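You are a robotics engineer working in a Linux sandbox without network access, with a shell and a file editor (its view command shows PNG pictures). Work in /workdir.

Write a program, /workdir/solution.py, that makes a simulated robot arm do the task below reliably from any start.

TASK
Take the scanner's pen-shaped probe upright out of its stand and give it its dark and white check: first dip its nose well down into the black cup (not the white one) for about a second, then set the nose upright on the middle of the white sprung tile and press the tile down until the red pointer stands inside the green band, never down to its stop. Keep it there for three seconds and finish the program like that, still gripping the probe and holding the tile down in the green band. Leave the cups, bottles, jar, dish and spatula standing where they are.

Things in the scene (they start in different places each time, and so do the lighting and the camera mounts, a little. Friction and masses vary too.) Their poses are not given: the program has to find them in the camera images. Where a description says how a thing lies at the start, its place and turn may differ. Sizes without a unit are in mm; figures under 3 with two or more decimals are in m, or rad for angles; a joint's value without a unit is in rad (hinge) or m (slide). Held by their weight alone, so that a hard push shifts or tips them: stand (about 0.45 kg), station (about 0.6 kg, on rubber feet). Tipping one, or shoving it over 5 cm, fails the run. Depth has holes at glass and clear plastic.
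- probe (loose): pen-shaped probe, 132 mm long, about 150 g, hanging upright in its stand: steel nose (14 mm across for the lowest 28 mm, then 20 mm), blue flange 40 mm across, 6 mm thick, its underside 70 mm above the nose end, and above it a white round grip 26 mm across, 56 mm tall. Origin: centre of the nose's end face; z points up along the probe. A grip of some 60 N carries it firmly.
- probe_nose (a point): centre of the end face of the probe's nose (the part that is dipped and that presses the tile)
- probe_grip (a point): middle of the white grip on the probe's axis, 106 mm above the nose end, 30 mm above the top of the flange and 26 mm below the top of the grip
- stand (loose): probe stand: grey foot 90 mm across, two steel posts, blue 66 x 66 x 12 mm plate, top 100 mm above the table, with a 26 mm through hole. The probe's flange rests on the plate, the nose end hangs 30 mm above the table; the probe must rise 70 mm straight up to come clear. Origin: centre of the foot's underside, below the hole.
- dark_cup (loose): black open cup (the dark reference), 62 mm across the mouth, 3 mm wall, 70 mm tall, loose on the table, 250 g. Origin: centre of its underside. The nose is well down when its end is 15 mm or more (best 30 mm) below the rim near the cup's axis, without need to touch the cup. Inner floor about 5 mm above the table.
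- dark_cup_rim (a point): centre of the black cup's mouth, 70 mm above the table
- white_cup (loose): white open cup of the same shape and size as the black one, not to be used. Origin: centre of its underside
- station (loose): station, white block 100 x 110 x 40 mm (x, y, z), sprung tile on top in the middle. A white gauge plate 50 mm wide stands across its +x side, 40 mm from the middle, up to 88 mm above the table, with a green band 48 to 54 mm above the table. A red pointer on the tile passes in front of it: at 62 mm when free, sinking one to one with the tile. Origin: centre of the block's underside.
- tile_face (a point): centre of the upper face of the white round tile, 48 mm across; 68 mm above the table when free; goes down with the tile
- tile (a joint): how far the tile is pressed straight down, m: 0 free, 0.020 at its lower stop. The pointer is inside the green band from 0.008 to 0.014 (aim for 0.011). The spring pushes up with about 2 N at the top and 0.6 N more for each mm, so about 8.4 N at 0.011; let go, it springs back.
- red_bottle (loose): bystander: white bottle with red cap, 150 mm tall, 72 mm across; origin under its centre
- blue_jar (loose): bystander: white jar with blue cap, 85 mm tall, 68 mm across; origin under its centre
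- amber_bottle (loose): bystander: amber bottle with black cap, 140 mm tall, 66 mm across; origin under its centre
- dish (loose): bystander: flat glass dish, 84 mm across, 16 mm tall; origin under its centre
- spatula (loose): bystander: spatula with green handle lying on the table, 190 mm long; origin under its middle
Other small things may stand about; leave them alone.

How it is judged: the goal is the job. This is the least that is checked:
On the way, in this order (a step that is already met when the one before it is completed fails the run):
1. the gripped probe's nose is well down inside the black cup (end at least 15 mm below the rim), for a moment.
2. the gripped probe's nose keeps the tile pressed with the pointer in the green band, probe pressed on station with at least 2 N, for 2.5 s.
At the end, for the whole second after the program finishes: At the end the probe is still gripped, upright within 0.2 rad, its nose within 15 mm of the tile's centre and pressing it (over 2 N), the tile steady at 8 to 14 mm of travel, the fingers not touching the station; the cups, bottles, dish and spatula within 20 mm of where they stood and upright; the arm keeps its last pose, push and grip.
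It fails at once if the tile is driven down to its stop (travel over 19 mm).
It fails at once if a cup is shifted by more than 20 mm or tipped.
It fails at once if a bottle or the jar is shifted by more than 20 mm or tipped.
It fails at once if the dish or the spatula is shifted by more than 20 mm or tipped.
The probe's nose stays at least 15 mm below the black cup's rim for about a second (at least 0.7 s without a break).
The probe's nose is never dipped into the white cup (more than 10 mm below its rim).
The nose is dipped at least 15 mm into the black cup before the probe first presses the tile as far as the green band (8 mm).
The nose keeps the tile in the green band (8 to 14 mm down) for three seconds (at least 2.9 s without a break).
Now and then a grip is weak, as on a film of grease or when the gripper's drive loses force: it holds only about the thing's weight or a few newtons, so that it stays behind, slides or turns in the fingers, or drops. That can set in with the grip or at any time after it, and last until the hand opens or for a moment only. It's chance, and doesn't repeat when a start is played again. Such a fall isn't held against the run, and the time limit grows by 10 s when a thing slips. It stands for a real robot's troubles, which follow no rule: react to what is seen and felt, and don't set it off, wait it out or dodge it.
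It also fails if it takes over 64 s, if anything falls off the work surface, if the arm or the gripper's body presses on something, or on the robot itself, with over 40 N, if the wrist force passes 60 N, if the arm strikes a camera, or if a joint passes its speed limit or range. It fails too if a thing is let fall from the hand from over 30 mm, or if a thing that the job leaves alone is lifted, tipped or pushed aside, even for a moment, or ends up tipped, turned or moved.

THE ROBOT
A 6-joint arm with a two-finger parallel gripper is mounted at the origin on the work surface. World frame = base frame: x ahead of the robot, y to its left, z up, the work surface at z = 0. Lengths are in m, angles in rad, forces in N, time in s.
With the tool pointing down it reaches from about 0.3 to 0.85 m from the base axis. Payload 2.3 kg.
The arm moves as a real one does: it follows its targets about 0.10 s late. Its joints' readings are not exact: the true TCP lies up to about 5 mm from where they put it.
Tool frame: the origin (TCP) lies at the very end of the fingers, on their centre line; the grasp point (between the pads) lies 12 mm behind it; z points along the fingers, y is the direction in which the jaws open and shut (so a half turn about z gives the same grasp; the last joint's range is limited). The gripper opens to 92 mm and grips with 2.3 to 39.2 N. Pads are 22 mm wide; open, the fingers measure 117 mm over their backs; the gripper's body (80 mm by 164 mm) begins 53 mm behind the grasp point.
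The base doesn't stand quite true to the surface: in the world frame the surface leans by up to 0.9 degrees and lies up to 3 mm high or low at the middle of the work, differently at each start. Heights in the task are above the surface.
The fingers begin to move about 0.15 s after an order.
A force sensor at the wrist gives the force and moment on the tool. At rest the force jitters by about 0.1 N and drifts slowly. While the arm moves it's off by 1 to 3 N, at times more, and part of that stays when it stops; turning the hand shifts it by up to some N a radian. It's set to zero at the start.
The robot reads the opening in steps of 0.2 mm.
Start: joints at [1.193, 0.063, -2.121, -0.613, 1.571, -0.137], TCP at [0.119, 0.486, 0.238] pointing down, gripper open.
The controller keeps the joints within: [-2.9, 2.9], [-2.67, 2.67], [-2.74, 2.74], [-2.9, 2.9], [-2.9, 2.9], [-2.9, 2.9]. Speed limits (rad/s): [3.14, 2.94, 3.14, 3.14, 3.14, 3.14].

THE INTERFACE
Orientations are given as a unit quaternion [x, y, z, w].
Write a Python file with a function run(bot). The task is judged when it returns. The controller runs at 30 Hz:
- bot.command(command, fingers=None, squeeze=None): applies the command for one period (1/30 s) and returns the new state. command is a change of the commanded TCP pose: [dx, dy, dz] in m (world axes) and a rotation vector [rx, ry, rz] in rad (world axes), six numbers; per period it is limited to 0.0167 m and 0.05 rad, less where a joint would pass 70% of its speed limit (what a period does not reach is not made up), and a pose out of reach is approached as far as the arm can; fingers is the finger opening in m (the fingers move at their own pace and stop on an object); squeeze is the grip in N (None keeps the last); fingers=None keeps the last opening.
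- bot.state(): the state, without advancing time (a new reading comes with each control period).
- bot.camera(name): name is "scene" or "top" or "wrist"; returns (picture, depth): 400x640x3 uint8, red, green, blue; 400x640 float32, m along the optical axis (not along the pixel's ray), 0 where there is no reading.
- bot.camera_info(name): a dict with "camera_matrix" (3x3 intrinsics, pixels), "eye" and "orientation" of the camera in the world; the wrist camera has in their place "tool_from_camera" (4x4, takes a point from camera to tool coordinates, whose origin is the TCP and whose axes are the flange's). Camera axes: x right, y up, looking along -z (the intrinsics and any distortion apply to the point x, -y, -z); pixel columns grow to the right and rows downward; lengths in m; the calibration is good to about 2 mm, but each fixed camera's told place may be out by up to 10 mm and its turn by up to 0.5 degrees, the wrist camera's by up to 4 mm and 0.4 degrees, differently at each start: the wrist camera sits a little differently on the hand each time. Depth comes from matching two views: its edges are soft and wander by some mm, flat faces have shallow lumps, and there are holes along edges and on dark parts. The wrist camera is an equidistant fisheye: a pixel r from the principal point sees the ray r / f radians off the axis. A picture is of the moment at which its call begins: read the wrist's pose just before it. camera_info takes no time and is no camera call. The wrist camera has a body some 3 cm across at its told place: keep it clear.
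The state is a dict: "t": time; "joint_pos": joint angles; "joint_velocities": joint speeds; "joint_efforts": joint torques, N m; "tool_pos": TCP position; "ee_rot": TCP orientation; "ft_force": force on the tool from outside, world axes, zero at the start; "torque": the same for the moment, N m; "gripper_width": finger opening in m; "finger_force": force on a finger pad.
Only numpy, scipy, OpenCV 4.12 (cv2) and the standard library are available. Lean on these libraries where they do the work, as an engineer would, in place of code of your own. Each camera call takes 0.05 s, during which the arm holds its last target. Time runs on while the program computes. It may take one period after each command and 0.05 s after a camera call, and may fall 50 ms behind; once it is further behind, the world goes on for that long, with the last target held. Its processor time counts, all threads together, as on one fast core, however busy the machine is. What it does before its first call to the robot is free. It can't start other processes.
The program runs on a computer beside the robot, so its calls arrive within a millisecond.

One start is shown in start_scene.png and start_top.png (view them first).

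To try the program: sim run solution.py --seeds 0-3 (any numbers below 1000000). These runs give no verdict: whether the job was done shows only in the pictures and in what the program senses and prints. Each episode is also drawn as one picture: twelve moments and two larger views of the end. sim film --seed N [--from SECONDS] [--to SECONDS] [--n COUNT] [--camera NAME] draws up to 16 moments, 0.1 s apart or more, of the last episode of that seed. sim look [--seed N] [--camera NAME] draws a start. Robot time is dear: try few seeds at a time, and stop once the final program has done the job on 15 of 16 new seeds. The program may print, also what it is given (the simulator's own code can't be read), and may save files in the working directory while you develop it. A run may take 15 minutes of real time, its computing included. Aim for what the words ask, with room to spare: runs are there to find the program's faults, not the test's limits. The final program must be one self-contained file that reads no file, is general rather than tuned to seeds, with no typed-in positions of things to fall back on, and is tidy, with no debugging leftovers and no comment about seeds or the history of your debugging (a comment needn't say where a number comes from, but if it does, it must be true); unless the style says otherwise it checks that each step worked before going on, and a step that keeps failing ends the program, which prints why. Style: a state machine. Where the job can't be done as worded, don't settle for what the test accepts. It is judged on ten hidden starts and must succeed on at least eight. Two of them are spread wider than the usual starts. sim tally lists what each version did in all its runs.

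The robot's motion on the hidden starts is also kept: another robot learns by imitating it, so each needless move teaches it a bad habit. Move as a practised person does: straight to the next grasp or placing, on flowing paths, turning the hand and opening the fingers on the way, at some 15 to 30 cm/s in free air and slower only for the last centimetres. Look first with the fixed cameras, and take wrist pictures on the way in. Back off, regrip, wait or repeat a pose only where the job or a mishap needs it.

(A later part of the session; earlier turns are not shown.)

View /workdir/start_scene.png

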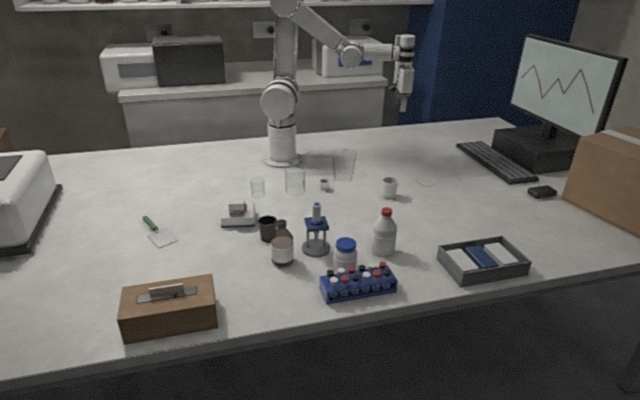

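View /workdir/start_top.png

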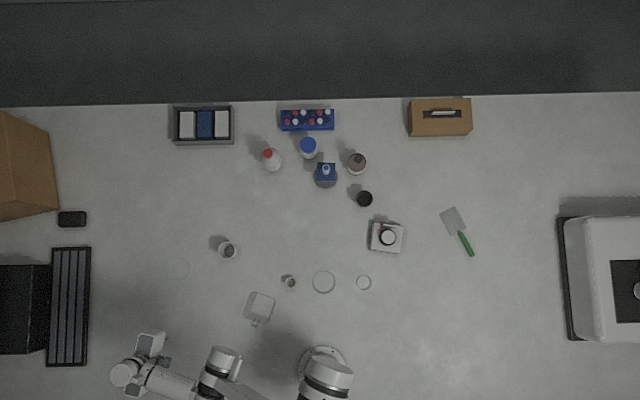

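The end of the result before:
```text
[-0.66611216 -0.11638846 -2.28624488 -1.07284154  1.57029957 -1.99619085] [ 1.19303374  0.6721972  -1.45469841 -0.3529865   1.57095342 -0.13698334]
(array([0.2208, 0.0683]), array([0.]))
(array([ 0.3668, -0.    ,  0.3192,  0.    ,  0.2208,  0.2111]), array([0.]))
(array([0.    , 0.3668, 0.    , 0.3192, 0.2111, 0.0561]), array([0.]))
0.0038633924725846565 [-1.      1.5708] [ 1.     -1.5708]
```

```bash
cd /workdir; cat > solution.py <<'E'
"""Dark and white check of the scanner's probe, as a state machine.

    survey -> approach -> grip -> lift -> to_cup -> dip -> to_tile -> press -> hold

A probe that slips before it is out of its holder is set down and gripped again (regrip); one
that leaves the hand is looked for (search) and picked up where it lies.

The top camera finds things roughly; wrist pictures taken on the way in place them exactly, show
how the probe sits in the fingers and how far the tile is down. A hand pose is the vector
(x, y, z, yaw, pitch): the jaws always open horizontally, and pitch 0 points straight down.
"""
from collections import Counter, deque, namedtuple

import cv2
import numpy as np
from scipy.optimize import least_squares
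from scipy.spatial.transform import Rotation

# Things (m, N). The probe is a stack of cylinders: (radius, from, to) above the nose's end.
PROBE_PARTS = ((0.007, 0.0, 0.028), (0.010, 0.028, 0.070), (0.020, 0.070, 0.076),
               (0.013, 0.076, 0.132), (0.009, 0.132, 0.134))
PROBE_LENGTH = 0.134
GRIP_AT = 0.099                 # where the pads take the probe, above the nose's end
GRIP_WIDTHS = (0.022, 0.030)    # finger openings that mean the grip is between the pads
PLATE_HEIGHT = 0.100
SEATED_NOSE = 0.030
CUP_HEIGHT = 0.070
CUP_RADIUS = 0.029
DIP_DEPTH = 0.032
DIP_TIME = 0.8                  # at full depth; going in and out adds to it
BLOCK_HEIGHT = 0.040
TILE_HEIGHT = 0.068
TILE_RADIUS = 0.024
TRAVEL = 0.011                  # middle of the green band
TRAVEL_MARGIN = 0.0023          # counted as inside the band, whose half width is 0.003
SPRING_PRELOAD, SPRING_RATE = 2.0, 600.0
HOLD_TIME = 3.2
GLASS_HEIGHT = 0.13             # assumed wherever the depth has a large hole

# Robot (m, rad, N, s).
PERIOD = 1 / 30
LAG = 0.1
PAD_DEPTH = 0.012
OPENING = 0.056
SQUEEZE = 39.2
FINGER_FACE_X = 0.0062          # tool x of the finger faces that the wrist camera sees
SHOULDER, UPPER_ARM, FOREARM, WRIST_LINK, HAND_LINK, SIDE_OFFSET = (
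    0.2769, 0.3668, 0.3192, 0.2111, 0.2208, 0.0683)
JOINT_RANGE = np.array([2.9, 2.67, 2.74, 2.9, 2.9, 2.9])
CRUISE, CLIMB, PRESS_SPEED, TURN_SPEED = 0.27, 0.17, 0.025, 0.9
ARC = 0.035                     # height over which a path's corners are rounded
BUMP_FORCE = 14.0
MAX_TRIES = 4
TIME_LIMIT = 62.0

UP = np.array([0.0, 0.0, 1.0])
RAISE = np.array([0.0, 0.0, 1.0, 0.0, 0.0])
PADS = np.array([0.0, 0.0, -PAD_DEPTH])


class Setback(Exception):
    """A step did not work; the job goes on from the state `resume`."""

    def __init__(self, why, resume):
        super().__init__(why)
        self.resume = resume


# ---------------------------------------------------------------------------------- geometry

def hand_rotation(pose):
    return Rotation.from_euler("xyz", [np.pi, pose[4], pose[3]]).as_matrix()


def direction(heading, lean):
    """Unit vector that leans from the vertical towards a heading."""
    return np.array([np.sin(lean) * np.cos(heading), np.sin(lean) * np.sin(heading), np.cos(lean)])


def flat_distance(points, centre):
    return np.hypot(points[..., 0] - centre[0], points[..., 1] - centre[1])


def thin_out(points, count):
    return points[np.linspace(0, len(points) - 1, min(count, len(points))).astype(int)]


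def above(plane, points):
    return points[..., 2] - (plane[0] * points[..., 0] + plane[1] * points[..., 1] + plane[2])


def on_plane(plane, xy, height):
    return np.array([xy[0], xy[1], plane[0] * xy[0] + plane[1] * xy[1] + plane[2] + height])


def fit_plane(points, tolerances):
    """Near-level plane z = a x + b y + c through most of the points."""
    plane = np.array([0.0, 0.0, np.median(points[:, 2])])
    for tolerance in tolerances:
        close = points[np.abs(above(plane, points)) < tolerance]
        rows = np.c_[close[:, :2], np.ones(len(close))]
        plane = np.linalg.lstsq(rows, close[:, 2], rcond=None)[0]
    return plane


def solve_arm(pose):
    """Joint angles for a hand pose, with the wrist link's two ends; None if out of reach."""
    tool_x, _, tool_z = hand_rotation(pose).T
    wrist = pose[:3] - HAND_LINK * tool_z
    radius = np.hypot(wrist[0], wrist[1])
    if radius < 2 * SIDE_OFFSET:
        return None
    base = np.arctan2(wrist[1], wrist[0]) - np.arcsin(SIDE_OFFSET / radius)
    ahead, left = direction(base, np.pi / 2), direction(base + np.pi / 2, np.pi / 2)
    tilt = np.arctan2(tool_z @ ahead, -tool_z[2])
    link = np.cos(tilt) * ahead + np.sin(tilt) * UP
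    knuckle = wrist - WRIST_LINK * link
    out, high = knuckle @ ahead, knuckle[2] - SHOULDER
    cos_elbow = (out**2 + high**2 - UPPER_ARM**2 - FOREARM**2) / (2 * UPPER_ARM * FOREARM)
    if abs(cos_elbow) > 0.97:
        return None
    elbow = np.arccos(cos_elbow)
    shoulder = np.arctan2(out, high) - np.arctan2(FOREARM * np.sin(elbow),
                                                  UPPER_ARM + FOREARM * cos_elbow)
    roll = np.arctan2(tool_x @ np.cross(tool_z, link), tool_x @ link)
    roll = np.unwrap([base - pose[3], roll])[1]
    joints = np.array([base, shoulder, -elbow, np.pi / 2 - tilt - shoulder - elbow,
                       np.pi / 2 + np.arcsin(tool_z @ left), roll])
    if np.any(np.abs(joints) > JOINT_RANGE - 0.01) or np.sin(joints[4]) < 0.35:
        return None
    return joints, wrist, knuckle


def hand_outline():
    """Points on the open fingers, the gripper's body and the camera, in the tool frame."""
    def box(xs, ys, zs):
        return np.stack(np.meshgrid(xs, ys, zs), -1).reshape(-1, 3)
    sides = np.array([-1, 1])
    return np.vstack([
        box(0.010 * sides, np.outer(sides, OPENING / 2 + np.array([0, 0.012])), [0.0, -0.02]),
        box(0.014 * sides, np.outer(sides, OPENING / 2 + np.array([0, 0.024])), [-0.045]),
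        box(np.linspace(-0.04, 0.04, 5), np.linspace(-0.082, 0.082, 9), [-0.065, -0.1, -0.14]),
        box([0.06, 0.094], [-0.04, -0.02, 0.0], [-0.135, -0.17])])


HAND_OUTLINE = hand_outline()


class Probe(namedtuple("Probe", "grip axis")):
    """The probe's pose: the point where it is to be gripped, and its axis from nose to top."""

    @property
    def nose(self):
        return self.grip - GRIP_AT * self.axis

    def moved(self, rotation, offset):
        return Probe(rotation @ self.grip + offset, rotation @ self.axis)

    def distance(self, points):
        """Signed distance of points from the probe's surface."""
        offsets = points - self.nose
        along = offsets @ self.axis
        radial = np.sqrt(np.maximum((offsets**2).sum(-1) - along**2, 0.0))
        nearest = np.inf
        for radius, low, high in PROBE_PARTS:
            side, end = radial - radius, np.maximum(low - along, along - high)
            outside = np.hypot(np.maximum(side, 0), np.maximum(end, 0))
            nearest = np.minimum(nearest, outside + np.minimum(np.maximum(side, end), 0))
        return nearest

    def support(self, points, tolerance=0.003):
        """How many of the points lie on the surface, the closer ones counting more."""
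        return np.maximum(1 - (self.distance(points) / tolerance)**2, 0).sum(-1)

    def fitted(self, points, shifts, leans=()):
        """The nearby pose that fits the points best, shifting and leaning along given vectors."""
        shifts, leans = np.reshape(shifts, (-1, 3)), np.reshape(leans, (-1, 3))

        def pose(x):
            axis = self.axis + x[len(shifts):] @ leans / 50
            return Probe(self.grip + x[:len(shifts)] @ shifts / 1000, axis / np.linalg.norm(axis))

        fit = least_squares(lambda x: 1000 * pose(x).distance(points),
                            np.zeros(len(shifts) + len(leans)),
                            loss="cauchy", f_scale=1.5, ftol=1e-3, max_nfev=20)
        return pose(fit.x)

    def fitted_freely(self, points):
        return self.fitted(points, np.eye(3), np.linalg.svd(self.axis[None])[2][1:])


# -------------------------------------------------------------------------------- top camera

class Bench:
    """What the top camera shows: the table, the three work places and the heights of things."""

    CELL = 0.003
    CORNER = np.array([-0.1, -0.85])
    X, Y = np.meshgrid(np.arange(CORNER[0], 1.0, CELL), np.arange(CORNER[1], 0.85, CELL),
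                       indexing="ij")

    def __init__(self, picture, depth, info):
        self.matrix, self.eye = info["camera_matrix"], info["eye"]
        self.rotation = Rotation.from_quat(info["orientation"]).as_matrix()
        rows, columns = np.indices(depth.shape)
        rays = np.dstack([(columns - self.matrix[0, 2]) / self.matrix[0, 0],
                          (self.matrix[1, 2] - rows) / self.matrix[1, 1],
                          -np.ones(depth.shape)]) @ self.rotation.T
        points = self.eye + rays * depth[..., None]
        reach = flat_distance(points, (0, 0))
        table = (np.abs(points[..., 2]) < 0.04) & (points[..., 0] > 0.1) & (reach < 0.85)
        self.plane = fit_plane(points[table], (0.03, 0.012, 0.012))
        self.height = np.where(depth > 0, above(self.plane, points), np.nan).astype(np.float32)
        self.colour = (picture / np.median(picture[table], axis=0)).astype(np.float32)
        self.shift = np.zeros(2)
        self.stand, self.cup, self.tile = self._find_places()
        self.relief = self._map_relief(points, rays)

    def _slice(self, level):
        """Colour and height of what is seen at each map cell, taken `level` above the table."""
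        z = self.plane[0] * self.X + self.plane[1] * self.Y + self.plane[2] + level
        seen = (np.dstack([self.X, self.Y, z]) - self.eye) @ self.rotation
        u = np.float32(self.matrix[0, 2] - self.matrix[0, 0] * seen[..., 0] / seen[..., 2])
        v = np.float32(self.matrix[1, 2] + self.matrix[1, 1] * seen[..., 1] / seen[..., 2])
        return (cv2.remap(self.colour, u, v, cv2.INTER_LINEAR),
                cv2.remap(self.height, u, v, cv2.INTER_NEAREST))

    def _ring(self, values, inner, outer):
        """Mean of the values in a ring around each cell."""
        n = int(outer / self.CELL) + 1
        radius = np.hypot(*np.mgrid[-n:n + 1, -n:n + 1]) * self.CELL
        kernel = np.float32((radius >= inner) & (radius <= outer))
        return cv2.filter2D(np.float32(values), -1, kernel / kernel.sum())

    def _peak(self, score):
        reach = np.hypot(self.X, self.Y)
        score = cv2.GaussianBlur(score, (0, 0), 1) * ((reach > 0.27) & (reach < 0.88))
        cell = np.unravel_index(score.argmax(), score.shape)
        return np.array([self.X[cell], self.Y[cell]]) if score[cell] > 0.25 else None

    def _find_places(self):
        colour, height = self._slice(PLATE_HEIGHT)
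        plate = (colour[..., 2] > 1.15 * colour[..., 0] + 0.03) & (height > 0.085)
        probe_top = self._slice(SEATED_NOSE + PROBE_LENGTH)[1]
        stand = (self._ring(plate, 0.018, 0.032)
                 * self._ring((probe_top > 0.125) & (probe_top < 0.18), 0, 0.011))

        colour, height = self._slice(TILE_HEIGHT)
        shade = colour.max(-1)
        dark = np.clip((0.7 - shade) / 0.25, 0, 1)
        cup = (self._ring(dark, 0, 0.027) * self._ring(1 - dark, 0.038, 0.046)
               * self._ring(~(height < 0.02), 0.022, 0.030)
               * np.clip(1 - 8 * self._ring(height > 0.085, 0, 0.036), 0, 1))

        face = (np.abs(height - TILE_HEIGHT) < 0.013) & (shade > 0.6)
        block = np.abs(self._slice(BLOCK_HEIGHT)[1] - BLOCK_HEIGHT) < 0.014
        tile = self._ring(face, 0, 0.018) * self._ring(block, 0.034, 0.046)
        return self._peak(stand), self._peak(cup), self._peak(tile)

    def _map_relief(self, points, rays):
        """Height of the tallest thing in each cell, leaving out the arm and the probe."""
        holes = np.isnan(self.height)
        height = cv2.medianBlur(np.nan_to_num(self.height), 3)
        arm = cv2.dilate(np.uint8(height > 0.2), np.ones((9, 9))) > 0
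        solid = ~holes & ~arm & (height > 0.014)
        glass = cv2.morphologyEx(np.uint8(holes), cv2.MORPH_OPEN, np.ones((2, 2))) > 0
        beside = cv2.dilate(np.uint8(solid), np.ones((5, 5))) > 0
        glass_rays = rays[glass & ~arm & ~beside]
        glass_at = self.eye + glass_rays * (GLASS_HEIGHT / 2 - self.eye[2]) / glass_rays[:, 2:]
        relief = np.zeros(self.X.shape, np.float32)
        np.maximum.at(relief, self._cells(points[solid]), height[solid])
        np.maximum.at(relief, self._cells(glass_at), GLASS_HEIGHT)
        relief = cv2.dilate(relief, np.ones((3, 3)))
        grid = np.dstack([self.X, self.Y])
        if self.cup is not None:
            relief[flat_distance(grid, self.cup) < CUP_RADIUS + 0.006] = CUP_HEIGHT
        if self.stand is not None:
            relief[flat_distance(grid, self.stand) < 0.048] = PLATE_HEIGHT
        return cv2.dilate(relief, cv2.getStructuringElement(cv2.MORPH_ELLIPSE, (5, 5)))

    def _cells(self, points):
        cells = np.rint((points[..., :2] - self.shift - self.CORNER) / self.CELL).astype(int)
        return tuple(np.moveaxis(np.clip(cells, 0, np.array(self.X.shape) - 1), -1, 0))

    def register(self, stand):
        """Take out the top camera's error, given the stand's place as the wrist camera sees it."""
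        error = stand[:2] - self.stand
        self.shift, self.stand = self.shift + error, self.stand + error
        self.cup, self.tile = self.cup + error, self.tile + error

    def heights(self, points):
        return self.relief[self._cells(points)]

    def tallest(self, start, end, half_width):
        """Height of the tallest thing near a straight path."""
        corridor = np.zeros(self.X.shape, np.uint8)
        ends = [tuple(int(i) for i in self._cells(point)[::-1]) for point in (start, end)]
        cv2.line(corridor, *ends, 1, int(2 * half_width / self.CELL))
        return float(self.relief[corridor > 0].max())

    def room(self, pose):
        """Least height of the hand and the wrist link over what is below; None if out of reach."""
        solution = solve_arm(pose)
        if solution is None:
            return None
        link = np.linspace(solution[1], solution[2], 8)
        around = 0.05 * np.array([[1, 0, -1], [-1, 0, -1], [0, 1, -1], [0, -1, -1], [0, 0, -1]])
        points = np.vstack([HAND_OUTLINE @ hand_rotation(pose).T + pose[:3],
                            (link[:, None] + around).reshape(-1, 3)])
        return float((above(self.plane, points) - self.heights(points)).min())


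# ------------------------------------------------------------------------------ wrist camera

class WristCamera:
    """The fisheye on the hand; its place there is corrected from where it sees the open fingers."""

    def __init__(self, bot):
        self.bot = bot
        info = bot.camera_info("wrist")
        matrix, mount = info["camera_matrix"], info["tool_from_camera"]
        rows, columns = np.indices((400, 640))
        x, y = (columns - matrix[0, 2]) / matrix[0, 0], (matrix[1, 2] - rows) / matrix[1, 1]
        angle = np.maximum(np.hypot(x, y), 1e-9)
        scale = np.tan(angle) / angle
        self.rays = np.float32(np.dstack([x * scale, y * scale, -np.ones(x.shape)])
                               @ mount[:3, :3].T)
        self.eye = np.float32(mount[:3, 3])

        x, y, z = cv2.split(self.look().in_tool)
        tips = (np.abs(z + 0.01) < 0.02) & (np.abs(x) < 0.025)
        fingers = [tips & (np.abs(y - side) < 0.025) for side in (-0.05, 0.05)]
        if all(finger.sum() > 100 for finger in fingers):
            middle = np.mean([(np.median(x[f]), np.median(y[f])) for f in fingers], axis=0)
            self.eye[:2] -= middle - (FINGER_FACE_X, 0)

    def look(self):
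        state = self.bot.state()
        picture, depth = self.bot.camera("wrist")
        return View(state, picture, depth, self.rays * depth[..., None] + self.eye)


class View:
    """One wrist picture as points in the tool and the world frame."""

    def __init__(self, state, picture, depth, in_tool):
        self.picture, self.in_tool = picture, in_tool
        self.rotation = Rotation.from_quat(state["ee_rot"]).as_matrix()
        self.position = state["tool_pos"]
        self.points = cv2.transform(in_tool, np.c_[self.rotation, self.position])
        self.valid = depth > 0
        step = cv2.morphologyEx(depth, cv2.MORPH_GRADIENT, np.ones((3, 3)))
        self.solid = self.valid & (step < 0.04 * depth)      # away from the smeared edges
        sample = self.points[::8, ::8][self.solid[::8, ::8]]
        table = sample[(np.abs(sample[:, 2]) < 0.03) & (flat_distance(sample, self.position) < 0.4)]
        self.plane = fit_plane(table, (0.012, 0.004, 0.003)) if len(table) > 50 else np.zeros(3)
        self.height = above(np.float32(self.plane), self.points)
        self.grey = cv2.cvtColor(picture, cv2.COLOR_RGB2GRAY)

    def _around(self, centre, radius):
        return self.valid & (flat_distance(self.points, np.float32(centre)) < radius)

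    def seated_probe(self, guess):
        """The probe hanging in its stand near `guess`."""
        near = self._around(guess, 0.05) & self.solid
        top = near & (np.abs(self.height - SEATED_NOSE - PROBE_LENGTH) < 0.006)
        if top.sum() < 100:
            return None
        probe = Probe(np.median(self.points[top], axis=0) - (PROBE_LENGTH - GRIP_AT) * UP, UP)
        points = self.points[near & (self.height > PLATE_HEIGHT + 0.004)]
        points = thin_out(points[probe.distance(points) < 0.008], 300)
        probe = probe.fitted(points, np.eye(3))
        return probe if probe.support(points) > 0.6 * len(points) else None

    def loose_probe(self, bench):
        """The probe, wherever it is, among the points that stand out from the surveyed bench."""
        new = self.solid & (self.in_tool[..., 2] > 0.006) & (self.height > 0.005)
        new &= (self.height < 0.18) & (flat_distance(self.points, self.position) < 0.4)
        new[new] = self.height[new] > bench.heights(self.points[new]) + 0.004
        blue = self.picture[..., 2] > 1.3 * self.picture[..., 0] + 4
        _, labels = cv2.connectedComponents(cv2.dilate(np.uint8(new), np.ones((9, 9))))
        axes = [direction(heading, lean) for lean in (0.0, 0.45, 0.95, 1.4)
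                for heading in np.linspace(0, 2 * np.pi, 1 + int(18 * lean), endpoint=False)]
        for label, blue_count in Counter(labels[new & blue]).most_common(3):
            points = self.points[new & (labels == label)]
            if blue_count < 15 or len(points) < 200:
                continue
            points = thin_out(points, 300)
            middle = points.mean(0) - 0.006 * UP
            guesses = [Probe(middle + along * axis, axis)
                       for axis in axes for along in (-0.025, -0.005, 0.012, 0.028)]
            guesses.sort(key=lambda guess: -guess.support(points[::3], 0.008))
            probe = max((guess.fitted_freely(points) for guess in guesses[:6]),
                        key=lambda fit: fit.support(points))
            if probe.support(points) > 0.65 * len(points) and probe.axis[2] > -0.3:
                return probe
        return None

    def probe_again(self, probe):
        """A closer fit of a loose probe that has been seen before."""
        points = self.points[self._around(probe.grip, 0.11) & self.solid & (self.height > 0.005)]
        points = thin_out(points, 4000)
        points = thin_out(points[probe.distance(points) < 0.007], 300)
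        if len(points) < 80:
            return None
        probe = probe.fitted_freely(points)
        return probe if probe.support(points) > 0.6 * len(points) else None

    def held_probe(self, last):
        """The probe between the fingers, in the tool frame, allowing for a slide or a turn."""
        x, y, z = cv2.split(self.in_tool)
        between = self.solid & (np.abs(y) < 0.009) & (np.abs(x) < 0.08) & (z > -0.062) & (z < 0.06)
        points = thin_out(self.in_tool[between], 300)
        if len(points) < 80:
            return None
        slides = np.arange(-0.04, 0.05, 0.003)
        best_score, best = -1.0, last
        for angle in (0.0, -0.1, 0.1, -0.2, 0.2, -0.35, 0.35, -0.5, 0.5):
            turn = Rotation.from_euler("y", angle).as_matrix()
            turned = last.moved(turn, PADS - turn @ PADS)
            scores = turned.support(points[::3] + slides[:, None, None] * turned.axis, 0.004)
            if scores.max() > best_score:
                best_score = scores.max()
                best = Probe(turned.grip - slides[scores.argmax()] * turned.axis, turned.axis)
        probe = best.fitted(points, [[1, 0, 0], [0, 0, 1]], np.cross(best.axis, [0, 1, 0]))
        return probe if probe.support(points) > 0.4 * len(points) else None

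    def cup_rim(self, guess):
        """Centre of the black cup's mouth."""
        taller = cv2.dilate(np.uint8(self.valid & (self.height > 0.085)), np.ones((9, 9))) > 0
        dark = self.grey < 0.65 * np.median(self.grey[np.abs(self.height) < 0.004])
        rim = self._around(guess, 0.052) & dark & ~taller & (self.height > CUP_HEIGHT - 0.02)
        points = thin_out(self.points[rim], 300)
        if len(points) < 40:
            return None
        fit = least_squares(lambda centre: flat_distance(points, centre) - CUP_RADIUS, guess[:2],
                            loss="soft_l1", f_scale=0.002, x_scale=0.01, gtol=None)
        on_rim = points[np.abs(fit.fun) < 0.004]
        if len(on_rim) < 0.7 * len(points) or np.ptp(on_rim[:, :2], axis=0).min() < 0.02:
            return None
        return on_plane(self.plane, fit.x, CUP_HEIGHT)

    def tile_face(self, guess):
        """Centre of the free tile's face."""
        level = self._around(guess, 0.045) & (np.abs(self.height - TILE_HEIGHT) < 0.003)
        if level.sum() < 200:
            return None
        white = level & (self.grey > 0.6 * np.percentile(self.grey[level], 75))
        white = cv2.morphologyEx(np.uint8(white), cv2.MORPH_CLOSE, np.ones((3, 3)))
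        white = cv2.morphologyEx(white, cv2.MORPH_OPEN, np.ones((5, 5)))
        count, labels, stats, _ = cv2.connectedComponentsWithStats(white)
        if count < 2:
            return None
        face = self.points[level & (labels == 1 + stats[1:, cv2.CC_STAT_AREA].argmax())]
        centre, radius = cv2.minEnclosingCircle(1000 * face[:, :2])
        centre = np.array(centre) / 1000
        whole = flat_distance(face.mean(0), centre) < 0.009
        if abs(radius / 1000 - TILE_RADIUS) > 0.003 or not whole:
            return None
        return np.array([*centre, np.median(face[:, 2])])

    def tile_travel(self, tile, probe):
        """How far the tile is down, from the step between its face and the top of the block."""
        near = self._around(tile, 0.048) & self.solid & (self.height < TILE_HEIGHT + 0.004)
        points, height = self.points[near], self.height[near]
        radius = flat_distance(points, tile)
        block = height[(radius > 0.031) & (np.abs(height - BLOCK_HEIGHT) < 0.004)]
        face = height[(radius < TILE_RADIUS - 0.003) & (flat_distance(points, probe.nose) > 0.011)
                      & (height > BLOCK_HEIGHT + 0.005)]
        if len(block) < 100 or len(face) < 60 or np.ptp(np.percentile(face, [25, 75])) > 0.002:
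            return None
        return TILE_HEIGHT - BLOCK_HEIGHT - float(np.median(face) - np.median(block))


# ------------------------------------------------------------------------------------ motion

class Stroke:
    """A change of pose at a steady speed, eased in and out. Overlapping strokes add up."""

    def __init__(self, change, speed, ramp, start):
        self.change, self.ramp, self.start = change, ramp, start
        self.length = max(np.linalg.norm(change[:3]) / speed,
                          np.linalg.norm(change[3:]) / TURN_SPEED, 0.01)

    @property
    def end(self):
        return self.start + self.length + self.ramp

    def progress(self, time):
        def eased(t):
            x = np.clip(t / self.ramp, 0, 1)
            return self.ramp * (x**3 - x**4 / 2) + np.maximum(t - self.ramp, 0)
        return (eased(time - self.start) - eased(time - self.start - self.length)) / self.length


class Arm:
    """Plays strokes on the robot, one control period at a time."""

    def __init__(self, bot):
        self.bot, self.state = bot, bot.state()
        self.opening = None
        self.forces = deque(maxlen=6)
        self.yaw = Rotation.from_quat(self.state["ee_rot"]).as_euler("xyz")[2]
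        self.origin, self.strokes = np.array([*self.state["tool_pos"], self.yaw, 0.0]), []
        self.sent_position = self.state["tool_pos"].copy()
        self.sent_rotation = Rotation.from_quat(self.state["ee_rot"])

    @property
    def time(self):
        return self.bot.state()["t"]

    @property
    def position(self):
        return self.state["tool_pos"]

    @property
    def goal(self):
        return self.origin + sum(stroke.change for stroke in self.strokes)

    @property
    def end(self):
        return max((stroke.end for stroke in self.strokes), default=0.0)

    def planned(self, time):
        return self.origin + sum(np.multiply.outer(stroke.progress(time), stroke.change)
                                 for stroke in self.strokes)

    def time_above(self, height):
        """When the planned motion first has the TCP above a height."""
        times = np.arange(self.time, max(self.end, self.time) + PERIOD, PERIOD)
        heights = np.broadcast_to(self.planned(times)[..., 2], times.shape)
        return times[np.argmax(heights >= height)]

    def stroke(self, change, speed, ramp=0.5, start=0.0):
        self.strokes.append(Stroke(change, speed, ramp, max(start, self.time)))
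        return self.strokes[-1]

    def halt(self):
        """Drop what is planned and brake."""
        here = self.planned(self.time)
        velocity = (self.planned(self.time + PERIOD) - here) / PERIOD
        self.origin, self.strokes = here, []
        if np.any(velocity):
            brake = self.stroke(0.1 * velocity, np.inf, ramp=0.1)
            brake.length, brake.start = 0.1, brake.start - 0.1
            self.origin = here - brake.change / 2

    def step(self, lead=0.0):
        pose = self.planned(self.time + PERIOD + lead)
        move = pose[:3] - self.sent_position
        move *= min(1.0, 0.016 / max(np.linalg.norm(move), 1e-9))
        turn = (Rotation.from_matrix(hand_rotation(pose)) * self.sent_rotation.inv()).as_rotvec()
        turn *= min(1.0, 0.048 / max(np.linalg.norm(turn), 1e-9))
        self.state = self.bot.command(np.r_[move, turn], fingers=self.opening, squeeze=SQUEEZE)
        self.sent_position += move
        self.sent_rotation = Rotation.from_rotvec(turn) * self.sent_rotation
        self.forces.append(self.state["ft_force"])


# --------------------------------------------------------------------------------------- job

class Job:
    """Each state is a method that returns the next state, or raises a Setback."""

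    def __init__(self, bot):
        self.bot = bot
        self.arm = Arm(bot)
        self.camera = WristCamera(bot)
        self.current = self.survey
        self.bench = None
        self.probe = None           # in the world, while it is not in the hand
        self.held = None            # in the tool frame, while it is
        self.in_stand = True
        self.dipped = False
        self.cup = self.tile = None
        self.tile_seen = False
        self.tare = 0.0
        self.last_look = 0.0

    def run(self):
        setbacks = Counter()
        while self.current is not None:
            name = self.current.__name__
            try:
                self.current = self.current()
            except Setback as setback:
                print(f"{self.arm.time:.1f} s, {name}: {setback}")
                setbacks[name] += 1
                if setback.resume is None or setbacks[name] >= MAX_TRIES:
                    print(f"Giving up in '{name}': {setback}")
                    return
                self.arm.halt()
                self.current = setback.resume
        print(f"Done after {self.arm.time:.1f} s: probe dipped, tile held in the green band.")

    # Sensing

    def step(self, lead=0.0):
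        """One control period, feeling for a lost probe and for knocks."""
        self.arm.step(lead)
        if self.held is not None and self.arm.state["gripper_width"] < GRIP_WIDTHS[0]:
            self.held = None
            raise Setback("the probe has left the fingers", self.search)
        if np.linalg.norm(self.arm.state["ft_force"]) > BUMP_FORCE and self.current != self.back_off:
            raise Setback("the hand pushes against something", self.back_off)

    def wait_until(self, time):
        while self.arm.time < time:
            self.step()

    def look(self):
        """A wrist picture. The target is sent a little ahead to bridge the picture's pause."""
        self.step(lead=0.025)
        view = self.camera.look()
        self.last_look = self.arm.time
        if self.held is not None:
            seen = view.held_probe(self.held)
            if seen is not None and np.linalg.norm(seen.nose - self.held.nose) > 0.0015:
                self.held = seen
        return view

    def carried(self, view):
        """The held probe in the world frame."""
        return self.held.moved(view.rotation, view.position)

    def push(self):
        return self.arm.state["ft_force"][2] - self.tare

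    # Planning

    def carry_pose(self, nose, yaw, held):
        """The hand pose that has the probe upright with its nose at a point."""
        lean = np.arctan2(held.axis[0], -held.axis[2])
        pose = np.array([0, 0, 0, yaw, -lean if abs(lean) > 0.04 else 0.0])
        pose[:3] = nose - hand_rotation(pose) @ held.nose
        return pose

    def cost(self, pose, start):
        """Turning is cheap, crowding something is dear, and out of reach is infinite."""
        room = self.bench.room(pose)
        if room is None:
            return np.inf
        return 0.3 * abs(pose[3] - start[3]) + 300 * max(0.006 - room, 0)

    def best_yaw(self, pose_at, start):
        """The best pose of a family that differs in yaw, and its cost."""
        best, least = None, np.inf
        for turn in sorted(np.arange(-16, 17) * 0.25, key=abs):
            if least <= 0.3 * abs(turn):
                break
            pose = pose_at(start[3] + turn)
            cost = self.cost(pose, start)
            if cost < least:
                best, least = pose, cost
        return best, least

    def places_ahead(self):
        """Where the nose has yet to go."""
        return ([] if self.dipped else [self.cup - DIP_DEPTH * UP]) + [self.tile]

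    def grasp_pose(self, yaw, pitch):
        pose = np.array([0, 0, 0, yaw, pitch])
        pose[:3] = self.probe.grip - hand_rotation(pose) @ PADS
        return pose

    def expected_hold(self, grasp):
        rotation = hand_rotation(grasp)
        return self.probe.moved(rotation.T, -rotation.T @ grasp[:3])

    def plan_grasp(self):
        """From above if the probe stands; else at a slant that lets it be carried upright."""
        start, axis = self.arm.goal, self.probe.axis
        lean, heading = np.arccos(min(axis[2], 1.0)), np.arctan2(axis[1], axis[0])
        if lean < 0.1:
            best, least = self.best_yaw(lambda yaw: self.grasp_pose(yaw, 0.0), start)
        else:
            best, least = None, np.inf
            for half_turns in range(-2, 3):
                for slant in np.linspace(min(lean, 0.85), 0, 6):
                    pose = self.grasp_pose(heading + half_turns * np.pi, slant * (-1)**half_turns)
                    # With the camera on the probe's far side the tile will be hidden from it.
                    hidden = half_turns % 2 == 0 and lean - slant > 0.2
                    cost = self.cost(pose, start) + 2 * (lean - slant) + 1.5 * hidden
                    if cost < least:
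                        held = self.expected_hold(pose)
                        cost += sum(self.best_yaw(lambda yaw: self.carry_pose(nose, yaw, held),
                                                  pose)[1] for nose in self.places_ahead())
                    if cost < least:
                        best, least = pose, cost
        if best is None or self.bench.room(best) < -0.008:
            raise Setback("there is no room or reach to grip the probe where it is", None)
        return best

    def plan_carry(self, nose):
        """The hand pose for a place of the nose, and the TCP height that is clear on the way."""
        start = self.arm.goal
        goal, _ = self.best_yaw(lambda yaw: self.carry_pose(nose, yaw, self.held), start)
        if goal is None:
            raise Setback("the place is out of reach with this grip", None)
        slanted = max(abs(start[4]), abs(goal[4])) > 0.2
        tallest = self.bench.tallest(start, goal, 0.15 if slanted else 0.035)
        lowest_nose = on_plane(self.bench.plane, goal, max(tallest + 0.018, 0.105))[2]
        return goal, lowest_nose + goal[2] - nose[2]

    # Moving

    def rise(self, clear):
        shortfall = clear + ARC - self.arm.goal[2]
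        if shortfall > 0.01:
            self.arm.stroke(shortfall * RAISE, CLIMB)

    def fly(self, goal, clear, sight, blind=False):
        """Go up, across and down to a goal in one sweep, and return as the hand slows down there.

        sight(view) gives the corrected goal and whether the place was seen. Unless blind, the
        hand does not go below the clear height before it has been. Returns whether it was seen.
        """
        arm = self.arm
        self.rise(clear)
        top = arm.goal[2]
        across = arm.stroke((goal - arm.goal) * (1 - RAISE), CRUISE, start=arm.time_above(clear))
        down = arm.stroke((goal[2] - top) * RAISE, CLIMB)
        times = np.arange(down.start, down.end, PERIOD)
        entry = times[np.argmax(down.progress(times) * (top - goal[2]) >= top - clear)]
        down.start += max(across.end - 0.1 - entry, 0)
        deadline = max(across.end - 0.1, entry) + 0.2
        seen = seen_close = False
        while arm.time < down.end - 0.2:
            distance = flat_distance(arm.position, goal)
            near = distance < 0.1 and arm.time > across.end - 0.7 and not seen_close
            pause = 0.22 if near else 0.7 if self.held is not None else np.inf
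            if arm.time > deadline and not (seen or blind):
                raise Setback("the wrist camera does not see the place", self.current)
            if arm.time - self.last_look < pause or arm.time > max(deadline, down.end - 0.5):
                self.step()
                continue
            goal, found = sight(self.look() if near else None) if near else self.resight(sight)
            seen, seen_close = seen or found, seen_close or (found and distance < 0.04)
            if np.linalg.norm(goal - arm.goal) > 0.0005:
                arm.stroke(goal - arm.goal, CLIMB, ramp=0.3)
        return seen

    def resight(self, sight):
        self.look()
        return sight(None)

    # States

    def survey(self):
        bench = Bench(*self.bot.camera("top"), self.bot.camera_info("top"))
        for name in ("stand", "cup", "tile"):
            if getattr(bench, name) is None:
                raise Setback(f"the top camera does not show the {name}", self.survey)
        self.bench = bench
        self.probe = Probe(on_plane(bench.plane, bench.stand, SEATED_NOSE + GRIP_AT), UP)
        return self.approach

    def approach(self):
        bench, goal = self.bench, self.plan_grasp()

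        def sight(view):
            seen = (view.seated_probe(self.probe.grip) if self.in_stand
                    else view.probe_again(self.probe))
            if seen is not None:
                self.probe, bench.plane = seen, view.plane
                if self.in_stand:
                    bench.register(seen.grip)
            return self.grasp_pose(*goal[3:]), seen is not None

        self.arm.opening = OPENING
        tallest = max(bench.tallest(self.arm.goal, goal, 0.06), SEATED_NOSE + PROBE_LENGTH)
        self.fly(goal, on_plane(bench.plane, goal, tallest + 0.022)[2], sight)
        if self.cup is None:
            self.cup = on_plane(bench.plane, bench.cup, CUP_HEIGHT)
            self.tile = on_plane(bench.plane, bench.tile, TILE_HEIGHT)
        return self.grip

    def grip(self):
        arm = self.arm
        self.wait_until(arm.end - 0.15)
        arm.opening = 0.0
        start, widths = arm.time, deque(maxlen=3)
        while arm.time < start + 0.3 or (np.ptp(widths) > 0.0005 and arm.time < start + 1.5):
            self.step()
            widths.append(arm.state["gripper_width"])
        if not GRIP_WIDTHS[0] < widths[-1] < GRIP_WIDTHS[1]:
            raise Setback("the fingers did not close on the probe's grip", self.search)
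        expected = self.expected_hold(arm.goal)
        axis = expected.axis * (1, 0, 1)
        self.held = Probe(expected.grip * (1, 0, 1), axis / np.linalg.norm(axis))
        self.probe = self.carried(self.look())
        if arm.state["finger_force"] < SQUEEZE / 2:
            raise Setback("the fingers do not squeeze", self.regrip)
        return self.lift

    def lift(self):
        """Straight up, checking early and again before moving sideways that the probe follows."""
        arm, gripped, start = self.arm, self.held, self.arm.position[2]
        self.rise(self.plan_carry(self.places_ahead()[0])[1])
        for height in (0.02, 0.065):
            self.wait_until(arm.time_above(start + height))
            self.look()
            if np.linalg.norm(self.held.grip - gripped.grip) > 0.004:
                raise Setback("the probe slides in the fingers", self.regrip)
        return self.to_tile if self.dipped else self.to_cup

    def regrip(self):
        """Set the probe back where it was taken from, and let go for a fresh grip."""
        arm = self.arm
        self.wait_until(arm.end + LAG)
        lifted = self.carried(self.look()).grip[2] - self.probe.grip[2]
        if lifted > 0.002:
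            arm.stroke(-lifted * RAISE, CLIMB, ramp=0.3)
            self.wait_until(arm.end)
        self.held, arm.opening = None, OPENING
        self.wait_until(arm.time + 0.4)
        if not self.in_stand:
            return self.search
        seen = self.look().seated_probe(self.probe.grip)
        if seen is None:
            return self.search
        self.probe = seen
        arm.stroke(self.grasp_pose(*arm.goal[3:]) - arm.goal, CLIMB, ramp=0.3)
        return self.grip

    def to_cup(self):
        goal, clear = self.plan_carry(self.cup - DIP_DEPTH * UP)

        def sight(view):
            rim = None if view is None else view.cup_rim(self.cup)
            if rim is not None:
                self.cup = rim
            return self.carry_pose(self.cup - DIP_DEPTH * UP, goal[3], self.held), rim is not None

        self.fly(goal, clear, sight, blind=abs(goal[4]) > 0.2)
        return self.dip

    def dip(self):
        arm = self.arm
        self.wait_until(arm.end)
        end = arm.time + DIP_TIME
        for time in (arm.time + LAG, end - 0.15):
            self.wait_until(time)
            nose = self.carried(self.look()).nose
            if self.cup[2] - nose[2] < 0.02 or flat_distance(nose, self.cup) > 0.02:
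                raise Setback("the nose is not well down in the cup", self.to_cup)
        self.wait_until(end)
        self.dipped = True
        return self.to_tile

    def to_tile(self):
        goal, clear = self.plan_carry(self.tile + 0.008 * UP)

        def sight(view):
            face = None if view is None else view.tile_face(self.tile)
            if face is not None:
                self.tile = face
            return self.carry_pose(self.tile + 0.008 * UP, goal[3], self.held), face is not None

        self.tile_seen = self.fly(goal, clear, sight, blind=abs(goal[4]) > 0.2)
        self.tare = np.median(self.arm.forces, axis=0)[2]
        return self.press

    def press(self):
        """Go on down to the green band; only to the tile's face if its height was not seen."""
        self.sink(0.008 + (TRAVEL if self.tile_seen else 0.0))
        return self.hold

    def sink(self, depth):
        """Move down (or up) slowly, stopping early if the spring's force nears the band's end."""
        arm = self.arm
        arm.stroke(-depth * RAISE, PRESS_SPEED, ramp=0.2)
        while arm.time < arm.end + 2 * LAG:
            self.step()
            if depth > 0 and self.push() > SPRING_PRELOAD + SPRING_RATE * (TRAVEL + 0.003):
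                arm.origin, arm.strokes = arm.planned(arm.time - LAG), []

    def hold(self):
        """Keep the tile in the band until the time is up; the count restarts if it leaves."""
        arm, since, start = self.arm, None, self.arm.time
        while since is None or arm.time - since < HOLD_TIME:
            view = self.look()
            probe = self.carried(view)
            if probe.axis[2] < np.cos(0.12) or flat_distance(probe.nose, self.tile) > 0.011:
                raise Setback("the probe is not upright on the tile's middle", self.to_tile)
            travel = view.tile_travel(self.tile, probe)
            felt = max((np.median(arm.forces, axis=0)[2] - self.tare - SPRING_PRELOAD) / SPRING_RATE, 0)
            error = TRAVEL - (felt if travel is None else travel)
            if abs(error) > TRAVEL_MARGIN:
                since = None
                if arm.time > start + 8:
                    raise Setback("the tile does not stay in the green band", self.to_tile)
            elif since is None:
                since = self.last_look
            if abs(error) > TRAVEL_MARGIN / 2:
                self.sink(error)
            else:
                self.wait_until(arm.time + 0.1)
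        return None

    def back_off(self):
        """Get clear after a knock and take up the job again."""
        self.arm.stroke(0.03 * RAISE, CLIMB, ramp=0.2)
        if self.held is None:
            self.arm.opening = OPENING
        self.wait_until(self.arm.end + LAG)
        if self.held is None:
            return self.search
        return self.to_tile if self.dipped else self.to_cup

    def search(self):
        """Look for the probe below the hand, then from higher up and from either side."""
        arm, bench = self.arm, self.bench
        self.held, arm.opening = None, OPENING
        self.wait_until(arm.time + 0.4)
        here = arm.goal * (1, 1, 1, 1, 0)
        ahead = direction(here[3], np.pi / 2)
        for aside, height in ((0.0, 0.21), (0.0, 0.33), (-0.17, 0.33), (0.17, 0.33)):
            pose = here + np.r_[aside * ahead, 0, 0]
            pose[2] = max(pose[2], height)
            if solve_arm(pose) is None:
                continue
            rise = arm.stroke((pose - arm.goal) * RAISE, CLIMB)
            arm.stroke(pose - arm.goal, CRUISE, start=rise.end - rise.ramp)
            self.wait_until(arm.end)
            probe = self.probe_at_rest()
            if probe is not None:
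                self.in_stand = (flat_distance(probe.nose, bench.stand) < 0.02
                                 and probe.axis[2] > 0.98)
                self.probe = Probe(probe.grip, UP) if self.in_stand else probe
                return self.approach
        raise Setback("the probe is nowhere to be seen", None)

    def probe_at_rest(self):
        """The loose probe, once two pictures in a row show it in the same place."""
        last = None
        for _ in range(12):
            view = self.look()
            probe = view.loose_probe(self.bench)
            if probe is None:
                return None
            if last is not None and np.linalg.norm(probe.grip - last.grip) < 0.002:
                break
            last = probe
            self.wait_until(self.arm.time + 0.15)
        self.bench.plane = view.plane
        return probe


def run(bot):
    Job(bot).run()
E
cat > off.py <<'E'
import pickle,numpy as np,cv2,time,glob
import solution as S
np.set_printoptions(precision=1,suppress=True,linewidth=170)
op=S.Bench._peak
def pk(self,score):
    xy=op(self,score);r=np.hypot(self.X,self.Y);s=cv2.GaussianBlur(score,(0,0),1)*((r>.27)&(r<.88))
    print('  %.2f/%.2f'%(s.max(),s[np.hypot(self.X-xy[0],self.Y-xy[1])>.06].max()),xy*1e3,end='');return xy
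S.Bench._peak=pk;L=[]
for i in range(8):
    o=pickle.load(open(f'd/cap{i}.pk','rb'));t=time.time();b=S.Bench(*o['top'][0],o['top'][1]);print(' ',round(time.time()-t,2))
    L.append(cv2.applyColorMap(np.uint8(np.clip(b.relief[::-1,::-1]/.18*255,0,255)),cv2.COLORMAP_TURBO))
cv2.imwrite('t.png',np.vstack([np.hstack(L[:3]),np.hstack(L[3:6])]))
class B:
    def __init__(s,o):s.o=o;s.k=0
    def camera_info(s,n):return s.o['winf']
    def state(s):return s.o['pics'][s.k][1]
    def camera(s,n):return s.o['pics'][s.k][2:]
for f in['393','477']:
    o=pickle.load(open(f'd/ex_{f}.pk','rb'));bot=B(o);cam=S.WristCamera(bot);b=S.Bench(*o['top']);print()
    held=S.Probe(S.PADS.copy(),-S.UP)
    for k in range(1,len(o['pics'])):
        bot.k=k;tag=o['pics'][k][0];t=time.time();v=cam.look();t1=time.time();out=[]
        if k<4:
            p=v.seated_probe(b.stand);out=[p and p.grip*1e3]
            if p:b.register(p.grip)
            if k==3: t2=time.time();p=v.loose_probe(b);out+=[p and (p.grip*1e3,p.axis*100),time.time()-t2]
        if k>4:
            h=v.held_probe(held);out=[h and (h.grip*1e3,h.axis*100)]
            if tag[:3]=='cup':r=v.cup_rim(b.cup);out+=[b.cup*1e3,None if r is None else r*1e3]
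            if tag[:4]=='tile':r=v.tile_face(b.tile);out+=[b.tile*1e3,None if r is None else r*1e3,v.tile_travel(b.tile,h.moved(v.rotation,v.position))]
        print(tag,'%.0f %.0f ms'%((t1-t)*1e3,(time.time()-t1)*1e3),*out)
    s=o['log'][300][2];R=S.Rotation.from_quat(s['ee_rot']).as_euler('xyz');print(S.solve_arm(np.r_[s['tool_pos'],R[2],R[1]])[0]*100,s['joint_pos']*100)
E
OMP_NUM_THREADS=1 python off.py
```

View /workdir/t.png

```text
  0.85/0.00 [389. 392.]  0.77/0.40 [ 497. -199.]  0.87/0.14 [ 527. -316.]  0.46
  0.83/0.00 [518.  80.]  0.78/0.35 [ 614. -193.]  0.89/0.11 [389. 266.]  0.4
  0.56/0.00 [479. 152.]  0.77/0.42 [680. -64.]  0.89/0.08 [566. 353.]  0.31
  0.81/0.00 [686.   8.]  0.78/0.24 [413. 251.]  0.92/0.04 [ 515. -178.]  0.31
  0.75/0.00 [ 554. -283.]  0.68/0.40 [479. 149.]  0.81/0.08 [518.  35.]  0.27
  0.79/0.00 [ 650. -130.]  0.87/0.24 [524.  38.]  0.92/0.06 [521. 335.]  0.29
  0.77/0.00 [602. 248.]  0.78/0.33 [ 668. -142.]  0.84/0.14 [467. 194.]  0.31
  0.78/0.00 [590. -10.]  0.73/0.33 [530. 224.]  0.87/0.13 [ 482. -385.]  0.32
  0.82/0.00 [392. 389.]  0.77/0.42 [ 497. -199.]  0.91/0.11 [ 524. -316.]
far 14 20 ms [400.9 372.9 133.9]
above 11 17 ms [400.5 372.9 133.4]
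near 12 141 ms [400.3 373.  133.3] (array([400.3, 373.1, 133.3]), array([  0.2,  -0.2, 100. ])) 0.12546133995056152
atgrip 15 0 ms
gripped 12 17 ms (array([-2.4,  0. , -9. ]), array([  -1.8,    0. , -100. ]))
lift1 13 16 ms (array([-1.1,  0. , -8.6]), array([ -8.7,   0. , -99.6]))
lift2 10 18 ms (array([-3. ,  0. , -9.2]), array([   0.7,    0. , -100. ]))
cup1 14 30 ms (array([-3. ,  0. , -9.3]), array([   0.9,    0. , -100. ])) [ 505.3 -215. ] [ 504.5 -220.4   73.8]
cup2 17 26 ms (array([-3. ,  0. , -9.3]), array([   1.,    0., -100.])) [ 505.3 -215. ] [ 505.  -220.7   73.8]
cup3 13 28 ms (array([-3.1,  0. , -9.2]), array([   0.9,    0. , -100. ])) [ 505.3 -215. ] [ 504.8 -221.6   73.8]
tile1 13 26 ms (array([-3.1,  0. , -9.3]), array([   0.8,    0. , -100. ])) [ 532.3 -332. ] [ 535.1 -336.7   72.1] 0.00013568165898323464
tile2 11 30 ms (array([-3.1,  0. , -9.3]), array([   1.4,    0. , -100. ])) [ 532.3 -332. ] [ 535.4 -336.4   72. ] 0.00022766280174255776
tile3 10 27 ms (array([-3.2,  0. , -9.3]), array([   1.3,    0. , -100. ])) [ 532.3 -332. ] [ 535.5 -336.3   72. ] 0.00023304584622383523
tile4 12 25 ms (array([-3. ,  0. , -9.3]), array([   0.6,    0. , -100. ])) [ 532.3 -332. ] None 0.01638584125041962
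[ -52.6   38.1 -209.4  -90.4  157.  -185.6] [ -52.6   38.1 -209.4  -90.6  157.1 -185.6]
  0.50/0.00 [476. 152.]  0.76/0.41 [680. -64.]  0.90/0.07 [566. 353.]
far 11 14 ms [472.9 150.9 129.7]
above 11 14 ms [472.8 151.9 129.6]
near 15 131 ms [472.2 151.8 129.8] (array([472.2, 151.9, 129.7]), array([ -1.2,  -0.7, 100. ])) 0.11389446258544922
atgrip 10 0 ms
gripped 11 15 ms (array([ -1.6,   0. , -10.2]), array([  -2.6,    0. , -100. ]))
lift1 11 12 ms (array([-0.6,  0. , -9.9]), array([ -7.9,   0. , -99.7]))
lift2 9 16 ms (array([ -1.9,   0. , -10.3]), array([  -0.8,    0. , -100. ]))
cup1 10 25 ms (array([ -1.9,   0. , -10.1]), array([  -1.,    0., -100.])) [676.2 -64.2] [673.9 -67.   69.1]
cup2 9 23 ms (array([ -1.9,   0. , -10.3]), array([  -0.3,    0. , -100. ])) [676.2 -64.2] [674.2 -67.5  69.5]
cup3 13 25 ms (array([ -2. ,   0. , -10.2]), array([  -0.3,    0. , -100. ])) [676.2 -64.2] [673.7 -68.4  69.7]
tile1 9 27 ms (array([ -1.9,   0. , -10.2]), array([  -0.9,    0. , -100. ])) [562.2 352.8] [559.3 342.7  71.4] 0.00016444090008736062
tile2 11 30 ms (array([ -1.9,   0. , -10.1]), array([  -0.4,    0. , -100. ])) [562.2 352.8] [559.  343.2  71.9] 0.00010502624511719155
tile3 12 36 ms (array([ -1.9,   0. , -10.3]), array([  -0.3,    0. , -100. ])) [562.2 352.8] None 8.225727081299233e-05
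tile4 11 29 ms (array([ -1.9,   0. , -10.1]), array([  -0.4,    0. , -100. ])) [562.2 352.8] None 0.011620263636112217
[ -19.7   65.  -162.9  -70.8  157.1 -152.7] [ -19.7   65.  -162.8  -70.6  157.1 -152.7]
```

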